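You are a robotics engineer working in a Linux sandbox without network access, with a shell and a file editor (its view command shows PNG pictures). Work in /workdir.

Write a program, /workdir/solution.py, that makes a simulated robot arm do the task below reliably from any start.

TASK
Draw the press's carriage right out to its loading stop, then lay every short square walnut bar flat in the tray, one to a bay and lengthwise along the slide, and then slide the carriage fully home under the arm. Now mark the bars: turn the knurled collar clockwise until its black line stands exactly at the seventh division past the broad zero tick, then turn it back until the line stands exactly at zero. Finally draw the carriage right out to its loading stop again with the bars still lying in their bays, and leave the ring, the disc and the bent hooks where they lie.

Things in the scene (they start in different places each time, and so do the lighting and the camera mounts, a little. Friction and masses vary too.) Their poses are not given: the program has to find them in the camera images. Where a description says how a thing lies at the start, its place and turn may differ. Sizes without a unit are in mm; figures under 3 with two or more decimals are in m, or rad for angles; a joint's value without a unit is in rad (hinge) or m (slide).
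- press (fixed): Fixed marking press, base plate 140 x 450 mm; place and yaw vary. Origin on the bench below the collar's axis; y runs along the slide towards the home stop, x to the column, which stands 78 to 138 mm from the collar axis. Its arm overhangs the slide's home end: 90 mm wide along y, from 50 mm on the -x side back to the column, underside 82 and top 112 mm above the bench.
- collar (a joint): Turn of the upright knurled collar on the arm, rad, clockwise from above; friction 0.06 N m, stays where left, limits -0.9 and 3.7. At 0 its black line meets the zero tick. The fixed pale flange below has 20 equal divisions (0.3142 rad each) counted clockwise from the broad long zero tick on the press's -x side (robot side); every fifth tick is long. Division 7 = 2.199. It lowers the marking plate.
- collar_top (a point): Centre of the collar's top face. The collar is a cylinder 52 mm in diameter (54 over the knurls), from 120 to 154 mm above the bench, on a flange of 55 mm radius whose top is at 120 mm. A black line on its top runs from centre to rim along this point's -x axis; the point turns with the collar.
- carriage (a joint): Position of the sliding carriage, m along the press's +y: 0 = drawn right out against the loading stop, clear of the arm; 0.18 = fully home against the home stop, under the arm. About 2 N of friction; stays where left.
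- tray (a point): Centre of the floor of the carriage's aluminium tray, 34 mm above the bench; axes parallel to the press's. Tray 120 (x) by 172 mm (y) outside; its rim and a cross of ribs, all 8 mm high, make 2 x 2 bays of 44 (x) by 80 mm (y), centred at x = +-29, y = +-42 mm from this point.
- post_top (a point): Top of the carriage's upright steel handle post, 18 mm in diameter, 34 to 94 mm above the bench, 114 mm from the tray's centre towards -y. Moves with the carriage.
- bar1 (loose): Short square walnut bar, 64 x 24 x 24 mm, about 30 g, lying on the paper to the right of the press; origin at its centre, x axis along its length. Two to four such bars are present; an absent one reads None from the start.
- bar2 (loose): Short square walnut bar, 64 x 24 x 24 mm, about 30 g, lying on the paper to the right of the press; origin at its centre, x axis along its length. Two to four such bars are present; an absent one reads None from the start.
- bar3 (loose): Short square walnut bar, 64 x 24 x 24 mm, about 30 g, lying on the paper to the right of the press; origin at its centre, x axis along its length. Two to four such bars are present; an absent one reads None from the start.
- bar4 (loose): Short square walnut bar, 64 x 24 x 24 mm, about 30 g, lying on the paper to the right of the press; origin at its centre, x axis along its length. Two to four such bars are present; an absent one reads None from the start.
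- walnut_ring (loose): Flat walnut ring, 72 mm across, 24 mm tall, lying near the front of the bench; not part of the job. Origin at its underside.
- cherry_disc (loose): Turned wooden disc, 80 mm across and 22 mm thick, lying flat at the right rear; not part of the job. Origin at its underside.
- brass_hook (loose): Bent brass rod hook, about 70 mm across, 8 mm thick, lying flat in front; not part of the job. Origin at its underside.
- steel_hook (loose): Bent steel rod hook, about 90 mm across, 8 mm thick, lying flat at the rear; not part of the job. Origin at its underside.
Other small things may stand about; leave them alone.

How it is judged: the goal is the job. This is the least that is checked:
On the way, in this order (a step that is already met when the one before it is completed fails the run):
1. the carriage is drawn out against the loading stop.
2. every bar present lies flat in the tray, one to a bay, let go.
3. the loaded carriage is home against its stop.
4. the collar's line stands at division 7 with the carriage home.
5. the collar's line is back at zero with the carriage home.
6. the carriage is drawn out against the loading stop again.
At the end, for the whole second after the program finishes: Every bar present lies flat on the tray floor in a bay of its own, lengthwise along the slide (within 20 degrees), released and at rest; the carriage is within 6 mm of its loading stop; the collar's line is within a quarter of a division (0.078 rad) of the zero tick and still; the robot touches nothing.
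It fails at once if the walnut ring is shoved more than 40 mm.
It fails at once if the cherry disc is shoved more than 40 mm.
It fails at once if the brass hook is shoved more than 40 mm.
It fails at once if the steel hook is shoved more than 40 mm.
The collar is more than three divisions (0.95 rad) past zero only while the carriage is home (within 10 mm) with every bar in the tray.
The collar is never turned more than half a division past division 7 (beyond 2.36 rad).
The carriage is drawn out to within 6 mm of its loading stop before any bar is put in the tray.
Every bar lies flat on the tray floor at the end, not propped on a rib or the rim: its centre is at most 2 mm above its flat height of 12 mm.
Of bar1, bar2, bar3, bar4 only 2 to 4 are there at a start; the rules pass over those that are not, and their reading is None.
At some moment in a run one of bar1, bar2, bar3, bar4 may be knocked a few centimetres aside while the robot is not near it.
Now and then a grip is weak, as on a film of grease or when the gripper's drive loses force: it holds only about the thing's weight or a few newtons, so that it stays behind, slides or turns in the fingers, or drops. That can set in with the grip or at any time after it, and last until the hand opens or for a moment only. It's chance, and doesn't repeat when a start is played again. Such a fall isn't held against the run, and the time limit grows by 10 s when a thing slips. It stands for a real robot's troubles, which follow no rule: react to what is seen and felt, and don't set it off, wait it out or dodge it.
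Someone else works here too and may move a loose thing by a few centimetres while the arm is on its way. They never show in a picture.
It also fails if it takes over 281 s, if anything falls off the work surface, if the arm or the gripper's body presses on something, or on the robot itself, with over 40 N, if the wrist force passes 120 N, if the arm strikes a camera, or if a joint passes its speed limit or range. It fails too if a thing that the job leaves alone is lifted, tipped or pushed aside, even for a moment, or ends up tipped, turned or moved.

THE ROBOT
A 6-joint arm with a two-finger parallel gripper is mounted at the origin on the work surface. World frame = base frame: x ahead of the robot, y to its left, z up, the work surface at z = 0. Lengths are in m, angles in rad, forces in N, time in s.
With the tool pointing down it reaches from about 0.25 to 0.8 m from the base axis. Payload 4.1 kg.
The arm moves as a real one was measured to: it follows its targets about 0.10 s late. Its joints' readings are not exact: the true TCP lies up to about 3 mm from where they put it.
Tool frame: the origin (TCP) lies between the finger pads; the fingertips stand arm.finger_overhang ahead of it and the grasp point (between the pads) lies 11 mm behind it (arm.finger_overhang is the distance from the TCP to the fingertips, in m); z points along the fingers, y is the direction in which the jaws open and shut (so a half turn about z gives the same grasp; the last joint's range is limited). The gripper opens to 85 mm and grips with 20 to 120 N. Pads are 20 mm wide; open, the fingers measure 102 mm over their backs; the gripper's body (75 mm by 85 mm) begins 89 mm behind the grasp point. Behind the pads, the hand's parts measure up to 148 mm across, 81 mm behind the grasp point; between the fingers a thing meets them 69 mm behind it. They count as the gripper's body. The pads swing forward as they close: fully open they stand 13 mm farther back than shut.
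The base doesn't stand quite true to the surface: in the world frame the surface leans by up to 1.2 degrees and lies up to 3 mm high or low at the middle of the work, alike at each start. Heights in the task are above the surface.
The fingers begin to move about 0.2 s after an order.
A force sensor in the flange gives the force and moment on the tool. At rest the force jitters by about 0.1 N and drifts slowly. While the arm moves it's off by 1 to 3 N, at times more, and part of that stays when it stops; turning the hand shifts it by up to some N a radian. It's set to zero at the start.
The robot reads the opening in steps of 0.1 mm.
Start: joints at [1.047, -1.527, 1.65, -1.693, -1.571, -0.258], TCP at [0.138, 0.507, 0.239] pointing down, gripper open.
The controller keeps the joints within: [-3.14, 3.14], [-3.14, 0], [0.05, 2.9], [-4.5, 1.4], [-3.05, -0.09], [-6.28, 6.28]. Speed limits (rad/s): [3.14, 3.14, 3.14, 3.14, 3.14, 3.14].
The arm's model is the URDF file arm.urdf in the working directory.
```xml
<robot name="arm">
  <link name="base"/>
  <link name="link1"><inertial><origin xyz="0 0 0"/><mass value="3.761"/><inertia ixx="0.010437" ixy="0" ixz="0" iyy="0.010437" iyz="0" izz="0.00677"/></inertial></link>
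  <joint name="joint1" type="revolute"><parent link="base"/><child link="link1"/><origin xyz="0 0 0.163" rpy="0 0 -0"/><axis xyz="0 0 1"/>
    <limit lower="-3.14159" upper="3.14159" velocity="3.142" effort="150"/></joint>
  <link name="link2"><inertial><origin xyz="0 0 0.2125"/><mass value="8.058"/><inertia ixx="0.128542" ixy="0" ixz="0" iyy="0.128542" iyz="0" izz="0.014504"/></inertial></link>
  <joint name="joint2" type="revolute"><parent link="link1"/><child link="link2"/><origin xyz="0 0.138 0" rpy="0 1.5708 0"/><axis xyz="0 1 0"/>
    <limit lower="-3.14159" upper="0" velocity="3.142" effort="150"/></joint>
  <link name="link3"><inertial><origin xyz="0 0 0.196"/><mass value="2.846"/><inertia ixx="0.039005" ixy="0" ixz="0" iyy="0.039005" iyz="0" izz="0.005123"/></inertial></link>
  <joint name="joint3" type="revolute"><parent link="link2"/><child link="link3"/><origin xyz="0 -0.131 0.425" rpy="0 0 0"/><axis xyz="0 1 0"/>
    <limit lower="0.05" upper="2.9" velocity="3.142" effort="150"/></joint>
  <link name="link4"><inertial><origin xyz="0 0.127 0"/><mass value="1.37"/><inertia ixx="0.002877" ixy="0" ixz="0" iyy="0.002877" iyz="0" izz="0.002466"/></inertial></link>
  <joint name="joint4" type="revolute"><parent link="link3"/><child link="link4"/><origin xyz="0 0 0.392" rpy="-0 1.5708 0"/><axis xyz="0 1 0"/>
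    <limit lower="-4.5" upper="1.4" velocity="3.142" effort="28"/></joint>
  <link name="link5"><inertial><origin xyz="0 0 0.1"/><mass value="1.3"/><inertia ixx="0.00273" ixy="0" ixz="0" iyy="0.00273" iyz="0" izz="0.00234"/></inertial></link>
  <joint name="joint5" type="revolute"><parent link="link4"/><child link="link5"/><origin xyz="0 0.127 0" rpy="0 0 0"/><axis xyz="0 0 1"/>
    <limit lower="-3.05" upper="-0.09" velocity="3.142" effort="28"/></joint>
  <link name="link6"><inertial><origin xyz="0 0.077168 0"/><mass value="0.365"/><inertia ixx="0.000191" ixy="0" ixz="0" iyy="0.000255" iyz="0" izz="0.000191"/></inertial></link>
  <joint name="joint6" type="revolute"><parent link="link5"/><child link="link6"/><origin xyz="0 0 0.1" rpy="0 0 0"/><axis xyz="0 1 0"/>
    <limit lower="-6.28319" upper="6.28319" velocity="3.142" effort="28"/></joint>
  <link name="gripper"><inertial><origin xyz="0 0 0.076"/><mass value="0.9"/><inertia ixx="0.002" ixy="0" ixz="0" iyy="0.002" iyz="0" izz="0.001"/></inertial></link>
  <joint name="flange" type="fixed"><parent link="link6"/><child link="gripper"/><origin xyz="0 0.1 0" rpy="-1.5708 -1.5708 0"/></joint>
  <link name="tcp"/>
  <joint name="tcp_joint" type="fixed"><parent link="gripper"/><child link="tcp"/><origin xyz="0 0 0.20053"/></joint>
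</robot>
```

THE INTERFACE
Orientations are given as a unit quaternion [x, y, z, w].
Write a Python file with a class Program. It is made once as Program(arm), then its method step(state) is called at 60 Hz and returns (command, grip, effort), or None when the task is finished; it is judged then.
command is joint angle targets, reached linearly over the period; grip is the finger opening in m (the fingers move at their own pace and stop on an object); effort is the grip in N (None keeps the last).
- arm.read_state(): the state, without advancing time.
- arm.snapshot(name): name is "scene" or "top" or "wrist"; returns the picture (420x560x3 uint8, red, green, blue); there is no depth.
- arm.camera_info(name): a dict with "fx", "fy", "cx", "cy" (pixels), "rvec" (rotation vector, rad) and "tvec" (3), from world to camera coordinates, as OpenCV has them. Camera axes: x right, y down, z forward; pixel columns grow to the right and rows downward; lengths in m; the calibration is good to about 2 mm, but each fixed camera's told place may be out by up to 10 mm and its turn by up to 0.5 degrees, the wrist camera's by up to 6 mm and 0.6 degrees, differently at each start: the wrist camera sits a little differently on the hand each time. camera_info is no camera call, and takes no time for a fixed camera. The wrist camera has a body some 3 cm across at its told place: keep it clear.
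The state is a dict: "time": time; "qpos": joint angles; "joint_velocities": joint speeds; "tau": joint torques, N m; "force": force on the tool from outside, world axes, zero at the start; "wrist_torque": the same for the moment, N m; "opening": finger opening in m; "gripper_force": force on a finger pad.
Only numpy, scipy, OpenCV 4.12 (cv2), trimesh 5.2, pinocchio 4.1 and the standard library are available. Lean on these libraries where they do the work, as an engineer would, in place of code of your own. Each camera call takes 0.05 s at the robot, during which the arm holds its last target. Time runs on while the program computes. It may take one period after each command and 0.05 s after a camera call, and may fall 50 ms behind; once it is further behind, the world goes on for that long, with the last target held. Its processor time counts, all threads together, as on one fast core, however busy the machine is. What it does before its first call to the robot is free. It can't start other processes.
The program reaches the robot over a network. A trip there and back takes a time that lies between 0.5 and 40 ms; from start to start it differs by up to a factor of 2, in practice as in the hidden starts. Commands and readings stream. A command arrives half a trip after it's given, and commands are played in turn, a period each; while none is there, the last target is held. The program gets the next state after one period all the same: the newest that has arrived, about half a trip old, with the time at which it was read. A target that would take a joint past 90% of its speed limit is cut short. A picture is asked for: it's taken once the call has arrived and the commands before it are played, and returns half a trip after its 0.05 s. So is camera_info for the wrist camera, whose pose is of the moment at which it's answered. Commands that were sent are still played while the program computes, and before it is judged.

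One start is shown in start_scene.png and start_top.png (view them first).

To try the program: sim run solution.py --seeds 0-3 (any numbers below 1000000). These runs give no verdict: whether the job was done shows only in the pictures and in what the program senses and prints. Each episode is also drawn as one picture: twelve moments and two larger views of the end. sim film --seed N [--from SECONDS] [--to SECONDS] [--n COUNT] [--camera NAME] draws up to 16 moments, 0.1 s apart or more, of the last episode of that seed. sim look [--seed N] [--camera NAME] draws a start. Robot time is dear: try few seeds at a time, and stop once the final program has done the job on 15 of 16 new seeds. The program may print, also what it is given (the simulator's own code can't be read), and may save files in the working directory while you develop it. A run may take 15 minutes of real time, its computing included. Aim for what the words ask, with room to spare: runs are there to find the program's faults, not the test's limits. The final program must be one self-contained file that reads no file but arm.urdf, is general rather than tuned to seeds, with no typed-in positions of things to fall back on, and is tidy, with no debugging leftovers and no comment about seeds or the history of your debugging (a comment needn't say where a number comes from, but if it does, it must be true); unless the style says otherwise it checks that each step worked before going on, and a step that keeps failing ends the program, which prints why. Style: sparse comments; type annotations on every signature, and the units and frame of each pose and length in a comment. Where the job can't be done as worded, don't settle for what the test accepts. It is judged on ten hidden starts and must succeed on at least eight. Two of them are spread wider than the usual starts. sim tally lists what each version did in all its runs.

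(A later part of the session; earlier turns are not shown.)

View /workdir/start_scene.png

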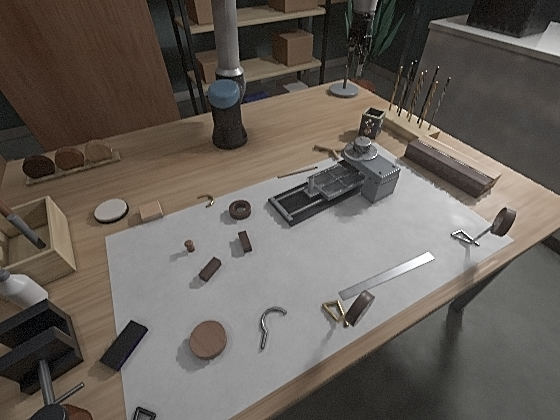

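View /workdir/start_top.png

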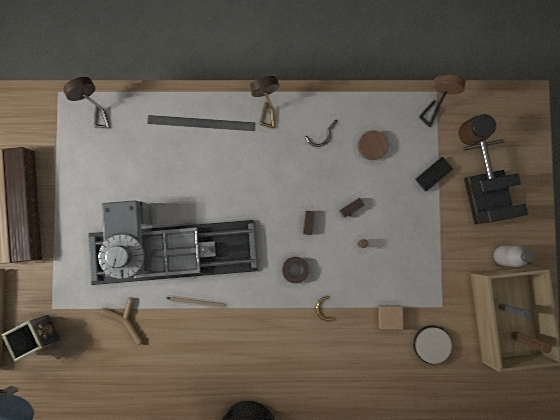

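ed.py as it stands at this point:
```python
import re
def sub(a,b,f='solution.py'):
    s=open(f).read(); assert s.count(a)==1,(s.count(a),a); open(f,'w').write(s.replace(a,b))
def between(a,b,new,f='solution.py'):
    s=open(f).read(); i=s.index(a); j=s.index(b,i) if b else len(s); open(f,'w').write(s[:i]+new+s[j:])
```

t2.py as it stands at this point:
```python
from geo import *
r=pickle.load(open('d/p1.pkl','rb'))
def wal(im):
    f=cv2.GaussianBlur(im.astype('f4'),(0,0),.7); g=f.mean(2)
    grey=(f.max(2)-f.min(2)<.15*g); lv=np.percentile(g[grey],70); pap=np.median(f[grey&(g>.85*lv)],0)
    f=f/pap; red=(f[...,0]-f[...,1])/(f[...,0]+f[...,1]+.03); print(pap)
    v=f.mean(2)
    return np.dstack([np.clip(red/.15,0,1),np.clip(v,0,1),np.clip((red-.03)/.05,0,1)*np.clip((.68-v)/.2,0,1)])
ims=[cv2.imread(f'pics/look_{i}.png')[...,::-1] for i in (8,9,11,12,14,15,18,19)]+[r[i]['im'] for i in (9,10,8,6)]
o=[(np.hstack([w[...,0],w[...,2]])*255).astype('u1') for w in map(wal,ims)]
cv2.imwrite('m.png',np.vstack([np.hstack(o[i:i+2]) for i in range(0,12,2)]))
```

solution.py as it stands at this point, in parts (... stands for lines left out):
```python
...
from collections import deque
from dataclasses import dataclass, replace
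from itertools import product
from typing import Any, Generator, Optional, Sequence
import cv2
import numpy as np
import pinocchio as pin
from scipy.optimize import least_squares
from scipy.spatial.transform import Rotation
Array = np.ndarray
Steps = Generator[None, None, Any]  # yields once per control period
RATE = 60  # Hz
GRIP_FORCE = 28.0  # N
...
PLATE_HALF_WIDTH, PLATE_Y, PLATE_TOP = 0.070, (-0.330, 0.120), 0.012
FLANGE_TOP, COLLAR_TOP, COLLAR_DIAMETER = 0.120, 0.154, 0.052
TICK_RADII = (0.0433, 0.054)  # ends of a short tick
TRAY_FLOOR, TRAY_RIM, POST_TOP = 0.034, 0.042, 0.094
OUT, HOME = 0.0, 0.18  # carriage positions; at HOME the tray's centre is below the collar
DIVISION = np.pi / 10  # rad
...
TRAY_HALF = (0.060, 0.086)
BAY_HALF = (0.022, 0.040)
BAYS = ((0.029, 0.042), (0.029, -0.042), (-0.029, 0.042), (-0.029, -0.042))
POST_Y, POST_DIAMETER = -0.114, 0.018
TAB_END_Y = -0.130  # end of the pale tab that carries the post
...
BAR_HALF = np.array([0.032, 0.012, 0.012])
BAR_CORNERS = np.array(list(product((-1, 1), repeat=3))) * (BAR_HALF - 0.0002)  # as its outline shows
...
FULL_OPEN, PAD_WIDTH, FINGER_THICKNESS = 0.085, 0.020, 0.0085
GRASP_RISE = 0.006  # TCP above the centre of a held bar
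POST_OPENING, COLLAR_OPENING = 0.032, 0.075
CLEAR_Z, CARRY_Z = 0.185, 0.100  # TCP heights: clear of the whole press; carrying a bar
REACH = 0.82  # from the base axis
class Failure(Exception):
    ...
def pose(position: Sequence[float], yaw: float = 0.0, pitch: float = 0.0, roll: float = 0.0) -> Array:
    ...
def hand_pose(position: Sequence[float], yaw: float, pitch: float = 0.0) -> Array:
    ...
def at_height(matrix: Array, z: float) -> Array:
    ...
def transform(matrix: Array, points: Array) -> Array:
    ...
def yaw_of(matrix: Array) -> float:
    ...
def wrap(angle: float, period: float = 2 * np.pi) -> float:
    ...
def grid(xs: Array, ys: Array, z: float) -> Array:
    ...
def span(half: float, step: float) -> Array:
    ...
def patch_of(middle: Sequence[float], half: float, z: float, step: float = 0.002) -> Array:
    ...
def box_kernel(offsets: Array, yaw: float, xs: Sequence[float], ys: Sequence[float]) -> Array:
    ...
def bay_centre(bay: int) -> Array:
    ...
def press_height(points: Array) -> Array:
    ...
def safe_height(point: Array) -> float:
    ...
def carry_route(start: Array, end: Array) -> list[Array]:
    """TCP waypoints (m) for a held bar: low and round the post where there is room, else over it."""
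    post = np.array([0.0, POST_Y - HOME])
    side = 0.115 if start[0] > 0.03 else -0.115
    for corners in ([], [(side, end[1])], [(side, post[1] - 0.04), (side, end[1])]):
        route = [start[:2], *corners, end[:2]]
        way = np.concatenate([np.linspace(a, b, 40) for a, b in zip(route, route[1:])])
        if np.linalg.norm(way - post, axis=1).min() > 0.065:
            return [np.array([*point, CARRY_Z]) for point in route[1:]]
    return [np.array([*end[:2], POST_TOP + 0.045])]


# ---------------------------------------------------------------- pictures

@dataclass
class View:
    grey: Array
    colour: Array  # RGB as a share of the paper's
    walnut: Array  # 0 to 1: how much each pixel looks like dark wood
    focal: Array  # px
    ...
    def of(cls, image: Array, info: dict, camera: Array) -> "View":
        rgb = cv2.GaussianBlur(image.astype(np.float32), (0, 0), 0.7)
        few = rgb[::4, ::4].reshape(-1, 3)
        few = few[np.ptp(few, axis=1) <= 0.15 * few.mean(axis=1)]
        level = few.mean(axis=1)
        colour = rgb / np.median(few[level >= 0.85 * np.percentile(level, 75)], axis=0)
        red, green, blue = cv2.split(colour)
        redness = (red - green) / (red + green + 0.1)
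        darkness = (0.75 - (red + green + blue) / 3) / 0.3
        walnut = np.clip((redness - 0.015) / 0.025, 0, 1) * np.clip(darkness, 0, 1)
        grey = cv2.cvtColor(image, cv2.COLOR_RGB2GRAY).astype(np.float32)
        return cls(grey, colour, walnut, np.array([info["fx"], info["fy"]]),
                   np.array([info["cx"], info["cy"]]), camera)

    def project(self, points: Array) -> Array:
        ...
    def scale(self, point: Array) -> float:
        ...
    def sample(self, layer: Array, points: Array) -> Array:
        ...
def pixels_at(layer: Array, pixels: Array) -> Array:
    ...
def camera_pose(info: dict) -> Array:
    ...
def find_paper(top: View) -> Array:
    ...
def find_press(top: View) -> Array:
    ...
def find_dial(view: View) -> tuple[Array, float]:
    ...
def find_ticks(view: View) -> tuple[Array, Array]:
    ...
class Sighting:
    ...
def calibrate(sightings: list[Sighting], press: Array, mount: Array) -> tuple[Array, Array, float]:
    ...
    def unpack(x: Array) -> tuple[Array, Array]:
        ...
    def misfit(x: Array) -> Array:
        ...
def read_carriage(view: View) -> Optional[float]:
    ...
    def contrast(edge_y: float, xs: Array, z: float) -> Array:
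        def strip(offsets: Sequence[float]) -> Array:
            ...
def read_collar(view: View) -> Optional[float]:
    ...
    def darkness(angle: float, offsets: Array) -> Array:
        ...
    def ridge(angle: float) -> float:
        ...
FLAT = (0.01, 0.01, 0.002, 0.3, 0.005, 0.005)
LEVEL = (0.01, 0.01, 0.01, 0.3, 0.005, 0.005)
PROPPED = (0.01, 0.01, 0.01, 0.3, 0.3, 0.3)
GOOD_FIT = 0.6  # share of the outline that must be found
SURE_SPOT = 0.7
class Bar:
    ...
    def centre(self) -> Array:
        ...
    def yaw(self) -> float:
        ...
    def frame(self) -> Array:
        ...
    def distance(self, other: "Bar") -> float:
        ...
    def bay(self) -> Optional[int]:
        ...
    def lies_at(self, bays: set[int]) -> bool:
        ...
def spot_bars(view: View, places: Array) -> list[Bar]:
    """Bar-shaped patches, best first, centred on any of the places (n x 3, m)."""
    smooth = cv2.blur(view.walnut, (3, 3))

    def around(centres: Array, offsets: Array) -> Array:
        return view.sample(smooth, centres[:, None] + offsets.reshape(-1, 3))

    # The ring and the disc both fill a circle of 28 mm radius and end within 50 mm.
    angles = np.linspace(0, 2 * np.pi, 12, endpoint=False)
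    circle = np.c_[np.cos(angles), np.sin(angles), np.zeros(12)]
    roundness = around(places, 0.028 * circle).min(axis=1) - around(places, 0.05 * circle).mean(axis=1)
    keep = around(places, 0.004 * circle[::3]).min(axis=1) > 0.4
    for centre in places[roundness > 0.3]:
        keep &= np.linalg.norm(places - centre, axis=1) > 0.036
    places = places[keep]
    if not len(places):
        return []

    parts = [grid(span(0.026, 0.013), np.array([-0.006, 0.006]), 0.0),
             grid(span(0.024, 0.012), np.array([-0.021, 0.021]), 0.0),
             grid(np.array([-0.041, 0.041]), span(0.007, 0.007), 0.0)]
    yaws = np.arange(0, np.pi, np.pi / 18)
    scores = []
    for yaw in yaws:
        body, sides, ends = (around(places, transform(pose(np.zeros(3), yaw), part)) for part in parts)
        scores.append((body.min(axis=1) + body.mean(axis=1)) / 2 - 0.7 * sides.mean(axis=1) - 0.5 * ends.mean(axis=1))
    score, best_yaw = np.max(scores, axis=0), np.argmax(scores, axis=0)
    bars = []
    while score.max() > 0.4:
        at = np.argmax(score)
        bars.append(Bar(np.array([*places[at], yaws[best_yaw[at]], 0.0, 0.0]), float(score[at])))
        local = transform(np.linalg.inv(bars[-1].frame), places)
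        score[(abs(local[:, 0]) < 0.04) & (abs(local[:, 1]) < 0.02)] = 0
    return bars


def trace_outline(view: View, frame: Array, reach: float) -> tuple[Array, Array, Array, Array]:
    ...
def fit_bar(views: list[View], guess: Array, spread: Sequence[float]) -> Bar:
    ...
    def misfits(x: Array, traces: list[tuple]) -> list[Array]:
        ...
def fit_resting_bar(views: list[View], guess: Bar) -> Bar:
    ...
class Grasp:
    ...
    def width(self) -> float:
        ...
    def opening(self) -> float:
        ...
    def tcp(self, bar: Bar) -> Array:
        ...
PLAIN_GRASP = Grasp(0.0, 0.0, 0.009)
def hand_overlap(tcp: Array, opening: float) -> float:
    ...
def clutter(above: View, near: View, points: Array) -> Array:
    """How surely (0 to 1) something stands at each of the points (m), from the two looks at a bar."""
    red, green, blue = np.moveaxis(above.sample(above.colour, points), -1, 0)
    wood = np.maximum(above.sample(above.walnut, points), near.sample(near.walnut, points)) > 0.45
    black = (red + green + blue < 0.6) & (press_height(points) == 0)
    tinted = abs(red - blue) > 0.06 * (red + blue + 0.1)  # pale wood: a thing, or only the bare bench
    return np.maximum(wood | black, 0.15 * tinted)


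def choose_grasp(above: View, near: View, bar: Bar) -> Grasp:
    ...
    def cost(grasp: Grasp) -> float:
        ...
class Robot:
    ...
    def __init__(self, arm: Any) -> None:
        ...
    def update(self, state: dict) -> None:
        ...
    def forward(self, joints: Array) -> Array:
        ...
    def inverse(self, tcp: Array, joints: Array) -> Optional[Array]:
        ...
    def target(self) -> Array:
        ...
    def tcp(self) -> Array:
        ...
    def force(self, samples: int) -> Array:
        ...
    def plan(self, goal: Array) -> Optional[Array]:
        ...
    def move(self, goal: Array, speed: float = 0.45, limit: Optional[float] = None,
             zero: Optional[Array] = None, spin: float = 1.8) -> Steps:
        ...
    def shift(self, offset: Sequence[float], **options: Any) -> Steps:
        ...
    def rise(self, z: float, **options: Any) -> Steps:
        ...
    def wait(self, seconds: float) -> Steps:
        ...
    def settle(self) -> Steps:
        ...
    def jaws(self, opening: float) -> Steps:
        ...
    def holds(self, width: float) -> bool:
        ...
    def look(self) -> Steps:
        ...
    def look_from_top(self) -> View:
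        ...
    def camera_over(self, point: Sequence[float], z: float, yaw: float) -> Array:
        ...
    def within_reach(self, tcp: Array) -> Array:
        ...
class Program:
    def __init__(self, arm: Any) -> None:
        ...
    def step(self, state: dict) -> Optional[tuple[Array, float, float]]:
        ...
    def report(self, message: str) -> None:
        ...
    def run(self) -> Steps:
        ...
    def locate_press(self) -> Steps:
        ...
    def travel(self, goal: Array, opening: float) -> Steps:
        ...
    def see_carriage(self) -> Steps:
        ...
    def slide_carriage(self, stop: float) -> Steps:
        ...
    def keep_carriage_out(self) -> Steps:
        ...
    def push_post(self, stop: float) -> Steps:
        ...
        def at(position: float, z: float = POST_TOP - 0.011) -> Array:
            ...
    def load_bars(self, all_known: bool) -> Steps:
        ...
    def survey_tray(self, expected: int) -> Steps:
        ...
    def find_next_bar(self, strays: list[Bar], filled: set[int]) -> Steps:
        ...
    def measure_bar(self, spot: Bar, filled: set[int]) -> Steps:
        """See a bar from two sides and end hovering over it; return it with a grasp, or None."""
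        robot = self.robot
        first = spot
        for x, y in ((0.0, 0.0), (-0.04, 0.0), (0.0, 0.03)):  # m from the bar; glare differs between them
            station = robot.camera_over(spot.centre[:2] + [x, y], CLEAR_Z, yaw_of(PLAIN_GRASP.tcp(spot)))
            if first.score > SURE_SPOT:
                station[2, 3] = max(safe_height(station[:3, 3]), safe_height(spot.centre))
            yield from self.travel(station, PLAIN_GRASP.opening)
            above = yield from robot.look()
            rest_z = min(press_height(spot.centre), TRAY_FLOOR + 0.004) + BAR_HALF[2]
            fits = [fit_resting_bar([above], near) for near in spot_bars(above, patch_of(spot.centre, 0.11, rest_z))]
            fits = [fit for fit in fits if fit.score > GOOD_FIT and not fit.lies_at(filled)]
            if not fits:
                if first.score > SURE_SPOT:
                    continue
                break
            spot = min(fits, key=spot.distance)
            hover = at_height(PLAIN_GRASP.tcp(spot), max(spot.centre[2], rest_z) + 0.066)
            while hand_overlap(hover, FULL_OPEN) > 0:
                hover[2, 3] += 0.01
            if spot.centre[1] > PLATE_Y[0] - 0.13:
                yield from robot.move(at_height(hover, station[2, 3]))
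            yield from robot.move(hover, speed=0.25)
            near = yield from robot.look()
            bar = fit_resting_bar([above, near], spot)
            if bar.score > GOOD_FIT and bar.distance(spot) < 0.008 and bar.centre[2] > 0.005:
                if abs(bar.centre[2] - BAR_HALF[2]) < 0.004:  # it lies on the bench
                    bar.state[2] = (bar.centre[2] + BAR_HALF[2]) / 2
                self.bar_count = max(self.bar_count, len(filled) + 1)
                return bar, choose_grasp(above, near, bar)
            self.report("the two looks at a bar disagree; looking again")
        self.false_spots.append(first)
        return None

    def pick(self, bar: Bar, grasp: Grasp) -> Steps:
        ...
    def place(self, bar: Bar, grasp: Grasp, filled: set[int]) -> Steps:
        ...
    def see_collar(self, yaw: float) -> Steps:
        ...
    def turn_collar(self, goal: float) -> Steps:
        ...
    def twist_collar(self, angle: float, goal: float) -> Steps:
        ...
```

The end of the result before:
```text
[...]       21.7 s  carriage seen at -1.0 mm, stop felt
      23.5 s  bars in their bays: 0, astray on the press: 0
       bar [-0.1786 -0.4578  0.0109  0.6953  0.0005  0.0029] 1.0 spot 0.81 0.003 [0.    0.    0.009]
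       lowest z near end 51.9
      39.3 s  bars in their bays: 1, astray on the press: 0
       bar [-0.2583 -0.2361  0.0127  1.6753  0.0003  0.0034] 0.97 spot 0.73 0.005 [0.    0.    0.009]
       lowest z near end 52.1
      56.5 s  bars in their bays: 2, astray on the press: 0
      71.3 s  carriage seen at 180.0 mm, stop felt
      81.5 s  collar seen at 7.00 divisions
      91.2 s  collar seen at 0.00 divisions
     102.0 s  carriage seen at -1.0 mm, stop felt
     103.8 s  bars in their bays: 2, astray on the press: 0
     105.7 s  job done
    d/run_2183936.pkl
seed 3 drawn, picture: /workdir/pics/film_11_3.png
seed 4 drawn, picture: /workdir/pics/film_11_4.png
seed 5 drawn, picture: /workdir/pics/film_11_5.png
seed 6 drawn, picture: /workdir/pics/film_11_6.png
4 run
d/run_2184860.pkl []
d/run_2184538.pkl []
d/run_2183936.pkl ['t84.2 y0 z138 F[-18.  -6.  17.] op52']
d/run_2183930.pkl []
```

```bash
cd /workdir; cat > t7.py <<'E'
import pickle,sys
from solution import *
np.set_printoptions(precision=3,suppress=True,linewidth=150)
def V(s): return View.of(s['im'],s['info'],s['tcp']@s['mount'])
out=[]
for f,a,b in (('d/run_2184860.pkl',88,99),('d/run_2184538.pkl',69,83)):
    for s in pickle.load(open(f,'rb'))['shots']:
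        if s['n']=='wrist' and a<s['t']<b and s['tcp'][2,3]>.1:
            v=V(s); im=s['im'].copy()
            for sp in spot_bars(v,patch_of((-.25,-.67),.11,.012)):
                x=fit_resting_bar([v],sp); P=transform(x.frame,grid(span(.026,.002),span(.008,.002),.012)); c=v.sample(v.colour,P).reshape(-1,3).mean(0)
                print(s['t'],sp.score,x,c,(c[0]-c[1])/(c[0]-c[2]))
                cv2.polylines(im,[cv2.convexHull(v.project(transform(x.frame,BAR_CORNERS)).astype('i4'))],True,(0,255,0))
            out.append(np.vstack([im[...,::-1],np.dstack([v.walnut*255]*3).astype('u1')]))
cv2.imwrite('m.png',np.hstack(out[:4]))
import glob
for f in sorted(glob.glob('d/run_*'))[1:]:
    W=[s for s in pickle.load(open(f,'rb'))['shots'] if s['n']=='wrist']; o=[]
    for a,b in zip(W,W[1:]):
        if a['tcp'][2,3]>.12 and b['tcp'][2,3]<.118 and a['op']>.04:
            v=V(a)
            for sp in spot_bars(v,patch_of(b['tcp'][:3,3],.02,b['tcp'][2,3]-.066))[:1]:
                x=fit_resting_bar([v],sp); P=transform(x.frame,grid(span(.026,.002),span(.008,.002),.012)); c=v.sample(v.colour,P).reshape(-1,3).mean(0)
                o.append('sp%.2f f%.2f v%.2f h%.2f'%(sp.score,x.score,c.mean(),(c[0]-c[1])/(c[0]-c[2])))
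    print(f,o)
E
python3 t7.py
```

View /workdir/m.png

```text
92.625 0.615321159362793 Bar(state=array([-0.249, -0.663, -0.017, -0.025,  0.   ,  0.   ]), score=0.6222222222222222) [0.499 0.406 0.311] 0.4923565
95.9917 0.6190016269683838 Bar(state=array([-0.25 , -0.671,  0.026,  3.43 , -0.766, -0.323]), score=0.6888888888888889) [0.61 0.51 0.4 ] 0.47762892
73.2667 0.4917818307876587 Bar(state=array([-0.245, -0.672, -0.012,  0.098, -0.002,  0.472]), score=0.64) [0.584 0.487 0.389] 0.49636337
76.575 0.48351815342903137 Bar(state=array([-0.247, -0.668, -0.007,  0.108, -0.   ,  0.   ]), score=0.5652173913043478) [0.544 0.454 0.362] 0.49798176
79.9583 0.5285441279411316 Bar(state=array([-0.244, -0.683, -0.01 ,  0.124,  0.062,  0.562]), score=0.66) [0.622 0.52  0.413] 0.48949423
d/run_2178353.pkl ['sp1.00 f0.98 v0.35 h0.70', 'sp1.00 f1.00 v0.34 h0.71', 'sp1.00 f1.00 v0.37 h0.70', 'sp1.00 f1.00 v0.34 h0.69']
d/run_2178443.pkl ['sp1.00 f1.00 v0.44 h0.73', 'sp1.00 f0.98 v0.42 h0.73', 'sp1.00 f1.00 v0.38 h0.73', 'sp1.00 f0.92 v0.40 h0.73']
d/run_2178485.pkl ['sp0.98 f0.97 v0.45 h0.71', 'sp0.89 f1.00 v0.48 h0.73', 'sp0.96 f1.00 v0.46 h0.72', 'sp0.98 f0.92 v0.44 h0.72']
d/run_2183930.pkl ['sp1.00 f1.00 v0.37 h0.65', 'sp1.00 f1.00 v0.35 h0.66']
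d/run_2183936.pkl ['sp1.00 f1.00 v0.43 h0.79', 'sp0.99 f1.00 v0.42 h0.77']
d/run_2184538.pkl ['sp1.00 f0.98 v0.45 h0.72', 'sp0.99 f1.00 v0.44 h0.72', 'sp0.91 f0.94 v0.48 h0.72', 'sp0.49 f0.64 v0.49 h0.50', 'sp0.48 f0.57 v0.45 h0.50']
d/run_2184860.pkl ['sp1.00 f0.95 v0.40 h0.72', 'sp1.00 f1.00 v0.41 h0.72', 'sp1.00 f0.92 v0.40 h0.71', 'sp0.63 f0.62 v0.41 h0.49']
```

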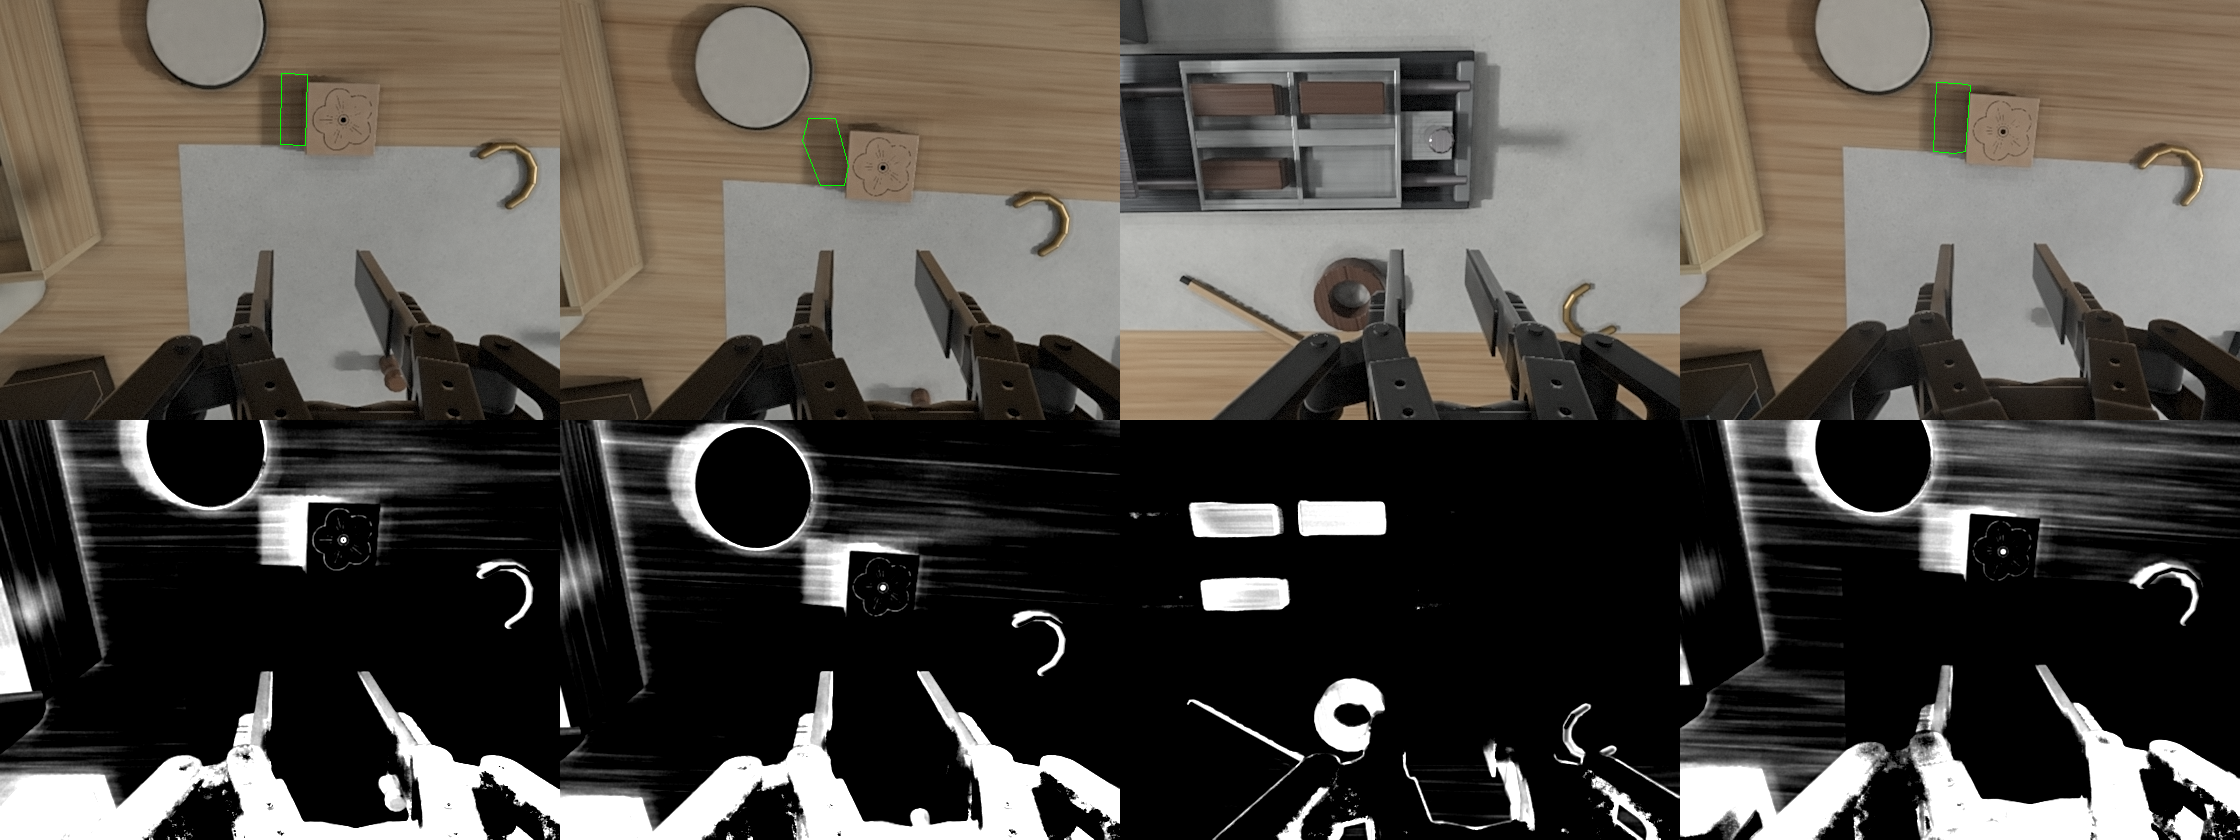

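```bash
cd /workdir; python3 - <<'E'
from ed import *
sub('''    walnut: Array  # 0 to 1: how much each pixel looks like dark wood
''','''    brown: Array  # 0 to 1: how much each pixel looks like dark wood of any kind
    walnut: Array  # the same for walnut alone, which is redder than the bench in shadow
''')
sub('''        walnut = np.clip((redness - 0.015) / 0.025, 0, 1) * np.clip(darkness, 0, 1)
''','''        brown = np.clip((redness - 0.015) / 0.025, 0, 1) * np.clip(darkness, 0, 1)
        hue = cv2.blur(brown * (red - green), (3, 3)) / np.maximum(cv2.blur(brown * (red - blue), (3, 3)), 1e-4)
        walnut = brown * np.clip((hue - 0.48) / 0.14, 0.2, 1)
''')
sub('cls(grey, colour, walnut,','cls(grey, colour, brown, walnut,')
sub('np.maximum(above.sample(above.walnut, points), near.sample(near.walnut, points))','np.maximum(above.sample(above.brown, points), near.sample(near.brown, points))')
sub('''    smooth = cv2.blur(view.walnut, (3, 3))

    def around(centres: Array, offsets: Array) -> Array:
        return view.sample(smooth, centres[:, None] + offsets.reshape(-1, 3))
''','''    brown, walnut = cv2.blur(view.brown, (3, 3)), cv2.blur(view.walnut, (3, 3))

    def around(layer: Array, offsets: Array) -> Array:
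        return view.sample(layer, places[:, None] + offsets.reshape(-1, 3))
''')
sub('around(places, 0.028 * circle).min(axis=1) - around(places, 0.05 * circle)','around(brown, 0.028 * circle).min(axis=1) - around(brown, 0.05 * circle)')
sub('around(places, 0.004','around(walnut, 0.004')
sub('around(places, transform','around(walnut, transform')
sub('''            fits = [fit for fit in fits if fit.score > GOOD_FIT and not fit.lies_at(filled)]''','''            fits = [fit for fit in fits if fit.score > GOOD_FIT and fit.centre[2] > -0.005 and not fit.lies_at(filled)]''')
E
for s in $(seq 100 135); do sim look --seed $s --camera top; done | tail -1; cat > t8.py <<'E'
from solution import *
import pickle,glob
np.set_printoptions(precision=2,suppress=True,linewidth=150)
r=pickle.load(open('d/p1.pkl','rb')); info=r[0]['c']; out=[]
for i in sorted(int(f[10:-4]) for f in glob.glob('pics/look_*')):
    if i==7: continue
    im=cv2.imread(f'pics/look_{i}.png')[...,::-1].copy()
    v=View.of(im,info,camera_pose(info)); pa=find_paper(v); P=find_press(v)
    w=replace(v,camera=np.linalg.inv(P)@v.camera); pl=transform(np.linalg.inv(P),pa); bs=spot_bars(w,pl[pl[:,1]<-.04])
    h=lambda c:(c[0]-c[1])/(c[0]-c[2])
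    print(i,P[:2,3],round(yaw_of(P),2),np.array([b.score for b in bs]),'hue',np.array([h(w.sample(w.colour,transform(b.frame,grid(span(.024,.002),span(.006,.002),0))).mean((0,1))) for b in bs]),'bench %.2f'%h(v.colour[330:350,330:370].mean((0,1))))
    cv2.polylines(im,[w.project(np.array([[-.07,-.33,.012],[.07,-.33,.012],[.07,.12,.012],[-.07,.12,.012]])).astype(int)],True,(0,255,0))
    for b in bs: cv2.circle(im,tuple(w.project(b.centre).astype(int)),16,(255,0,0) if b.score>.7 else (0,0,255))
    cv2.putText(im,str(i),(60,100),0,.6,(255,255,0),2)
    out.append(im[80:340,50:480,::-1])
out=out[-36:]
cv2.imwrite('m.png',np.vstack([np.hstack(out[i:i+4]) for i in range(0,20,4)]));cv2.imwrite('m2.png',np.vstack([np.hstack(out[i:i+4]) for i in range(20,36,4)]))
E
python3 t8.py; python3 t7.py >o.txt; cat o.txt; python3 t8.py >/dev/null
```

View /workdir/m.png

View /workdir/m2.png

```text
picture: /workdir/pics/look_55.png
1 [0.56 0.33] -0.12 [0.99 0.97 0.97 0.96] hue [0.69 0.68 0.71 0.69] bench 0.55
2 [0.53 0.31] 0.1 [0.93 0.93 0.92 0.91] hue [0.7  0.71 0.7  0.71] bench 0.47
3 [0.54 0.3 ] -0.12 [0.97 0.96 0.94 0.92] hue [0.74 0.73 0.72 0.72] bench 0.51
4 [0.56 0.21] -0.03 [0.97 0.96 0.9 ] hue [0.71 0.71 0.71] bench 0.48
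5 [0.6  0.19] -0.12 [0.97 0.93 0.88] hue [0.71 0.7  0.71] bench 0.50
6 [0.62 0.2 ] -0.05 [0.93 0.93] hue [0.64 0.65] bench 0.41
8 [0.69 0.13] -0.05 [0.79 0.75] hue [0.77 0.76] bench 0.56
9 [0.66 0.29] -0.1 [0.99 0.99 0.97 0.96] hue [0.71 0.7  0.71 0.69] bench 0.48
10 [0.55 0.32] 0.03 [0.98 0.96 0.94] hue [0.74 0.74 0.75] bench 0.55
11 [0.53 0.32] 0.08 [0.99 0.98 0.96 0.95] hue [0.71 0.7  0.7  0.72] bench 0.53
12 [0.66 0.28] -0.12 [0.97 0.87 0.82 0.8 ] hue [0.77 0.78 0.76 0.78] bench 0.47
13 [0.6  0.17] -0.12 [0.99 0.98 0.95 0.88] hue [0.75 0.73 0.75 0.75] bench 0.56
14 [0.53 0.21] -0.1 [0.95 0.89 0.88 0.8 ] hue [0.73 0.7  0.71 0.72] bench 0.54
15 [0.56 0.33] -0.05 [0.85 0.81 0.8 ] hue [0.7  0.71 0.72] bench 0.46
16 [0.57 0.33] 0.05 [0.99 0.94 0.93 0.89] hue [0.68 0.68 0.67 0.67] bench 0.46
17 [0.6  0.33] -0.15 [0.9  0.9  0.89 0.84] hue [0.73 0.72 0.72 0.73] bench 0.47
18 [0.65 0.22] -0.03 [0.99 0.99 0.97 0.96] hue [0.69 0.7  0.69 0.7 ] bench 0.45
19 [0.64 0.08] -0.05 [0.89 0.83] hue [0.74 0.74] bench 0.54
20 [0.52 0.22] -0.1 [0.84 0.83 0.7 ] hue [0.73 0.76 0.79] bench 0.47
21 [0.7  0.16] 0.0 [0.99 0.98 0.96 0.9 ] hue [0.72 0.72 0.71 0.72] bench 0.49
22 [0.59 0.37] -0.05 [0.88 0.84 0.79] hue [0.7  0.72 0.71] bench 0.47
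23 [0.72 0.13] 0.08 [0.99 0.98 0.96 0.94] hue [0.73 0.73 0.73 0.73] bench 0.48
24 [0.61 0.22] -0.1 [0.97 0.91] hue [0.77 0.78] bench 0.46
25 [0.52 0.36] -0.03 [0.99 0.97] hue [0.7  0.73] bench 0.54
26 [0.67 0.13] 0.0 [0.98 0.85] hue [0.69 0.68] bench 0.53
27 [0.63 0.32] 0.05 [0.96 0.95 0.95 0.94] hue [0.71 0.69 0.69 0.7 ] bench 0.50
28 [0.55 0.3 ] -0.08 [0.97 0.96 0.96 0.95] hue [0.7  0.73 0.71 0.71] bench 0.44
29 [0.52 0.29] -0.08 [0.99 0.91] hue [0.69 0.69] bench 0.47
30 [0.63 0.24] -0.03 [0.99 0.95 0.88] hue [0.73 0.71 0.72] bench 0.51
31 [0.47 0.26] 0.05 [0.97 0.97 0.94 0.93] hue [0.68 0.68 0.68 0.69] bench 0.49
32 [0.66 0.27] -0.15 [0.99 0.98 0.98] hue [0.7  0.68 0.67] bench 0.53
33 [0.49 0.24] 0.03 [0.96 0.9 ] hue [0.69 0.71] bench 0.46
34 [0.64 0.31] 0.03 [0.99 0.97] hue [0.74 0.71] bench 0.46
35 [0.54 0.15] 0.08 [0.98 0.97 0.96] hue [0.74 0.73 0.73] bench 0.47
36 [0.48 0.3 ] 0.12 [0.82 0.65 0.44] hue [0.71 0.72 0.73] bench 0.42
37 [0.54 0.29] -0.03 [0.98 0.97 0.95 0.93] hue [0.72 0.75 0.73 0.73] bench 0.49
38 [0.53 0.31] -0.05 [0.97 0.95 0.95] hue [0.76 0.76 0.75] bench 0.49
39 [0.61 0.35] -0.1 [0.96 0.96] hue [0.77 0.75] bench 0.46
40 [0.53 0.3 ] 0.03 [0.93 0.91] hue [0.74 0.72] bench 0.48
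41 [0.6  0.32] 0.03 [0.84 0.83 0.77] hue [0.72 0.71 0.72] bench 0.51
42 [0.67 0.21] -0.08 [0.75 0.69 0.66 0.6 ] hue [0.73 0.72 0.75 0.74] bench 0.52
43 [0.61 0.28] -0.08 [0.96 0.87 0.83] hue [0.73 0.73 0.72] bench 0.50
44 [0.53 0.35] 0.05 [0.98 0.97 0.94] hue [0.7  0.69 0.69] bench 0.46
45 [0.63 0.24] -0.08 [0.88 0.84 0.81 0.79] hue [0.66 0.7  0.7  0.7 ] bench 0.49
46 [0.52 0.28] 0.12 [0.96 0.96 0.95] hue [0.75 0.75 0.76] bench 0.46
47 [0.54 0.34] 0.08 [0.95 0.94 0.91 0.86] hue [0.74 0.75 0.77 0.77] bench 0.55
48 [0.62 0.33] -0.03 [0.96 0.94 0.93 0.86] hue [0.69 0.69 0.69 0.69] bench 0.45
49 [0.65 0.22] 0.1 [0.95 0.93 0.93] hue [0.77 0.79 0.76] bench 0.44
50 [0.51 0.27] -0.05 [0.97 0.92 0.87 0.87] hue [0.71 0.71 0.72 0.74] bench 0.51
51 [0.61 0.25] -0.1 [0.98 0.98 0.92 0.9 ] hue [0.67 0.68 0.68 0.68] bench 0.52
52 [0.63 0.15] 0.1 [0.96 0.96 0.94] hue [0.72 0.73 0.73] bench 0.45
53 [0.61 0.15] 0.03 [0.98 0.94 0.88 0.88] hue [0.69 0.7  0.69 0.7 ] bench 0.45
54 [0.55 0.2 ] 0.08 [0.98 0.94 0.9 ] hue [0.7  0.71 0.71] bench 0.51
55 [0.59 0.11] 0.12 [0.97 0.96 0.93] hue [0.8 0.8 0.8] bench 0.59
d/run_2178353.pkl ['sp1.00 f0.98 v0.35 h0.70', 'sp1.00 f1.00 v0.34 h0.71', 'sp1.00 f1.00 v0.37 h0.70', 'sp1.00 f1.00 v0.34 h0.69']
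d/run_2178443.pkl ['sp1.00 f1.00 v0.44 h0.73', 'sp1.00 f0.98 v0.42 h0.73', 'sp1.00 f1.00 v0.38 h0.73', 'sp1.00 f0.92 v0.40 h0.73']
d/run_2178485.pkl ['sp0.97 f0.97 v0.45 h0.71', 'sp0.89 f1.00 v0.48 h0.73', 'sp0.96 f1.00 v0.46 h0.72', 'sp0.98 f0.97 v0.44 h0.72']
d/run_2183930.pkl ['sp1.00 f1.00 v0.37 h0.65', 'sp1.00 f1.00 v0.35 h0.66']
d/run_2183936.pkl ['sp1.00 f1.00 v0.43 h0.79', 'sp0.99 f1.00 v0.42 h0.77']
d/run_2184538.pkl ['sp1.00 f0.98 v0.45 h0.72', 'sp0.99 f1.00 v0.44 h0.72', 'sp0.91 f0.94 v0.48 h0.72']
d/run_2184860.pkl ['sp1.00 f0.95 v0.40 h0.72', 'sp1.00 f1.00 v0.41 h0.72', 'sp1.00 f0.92 v0.40 h0.71']
```

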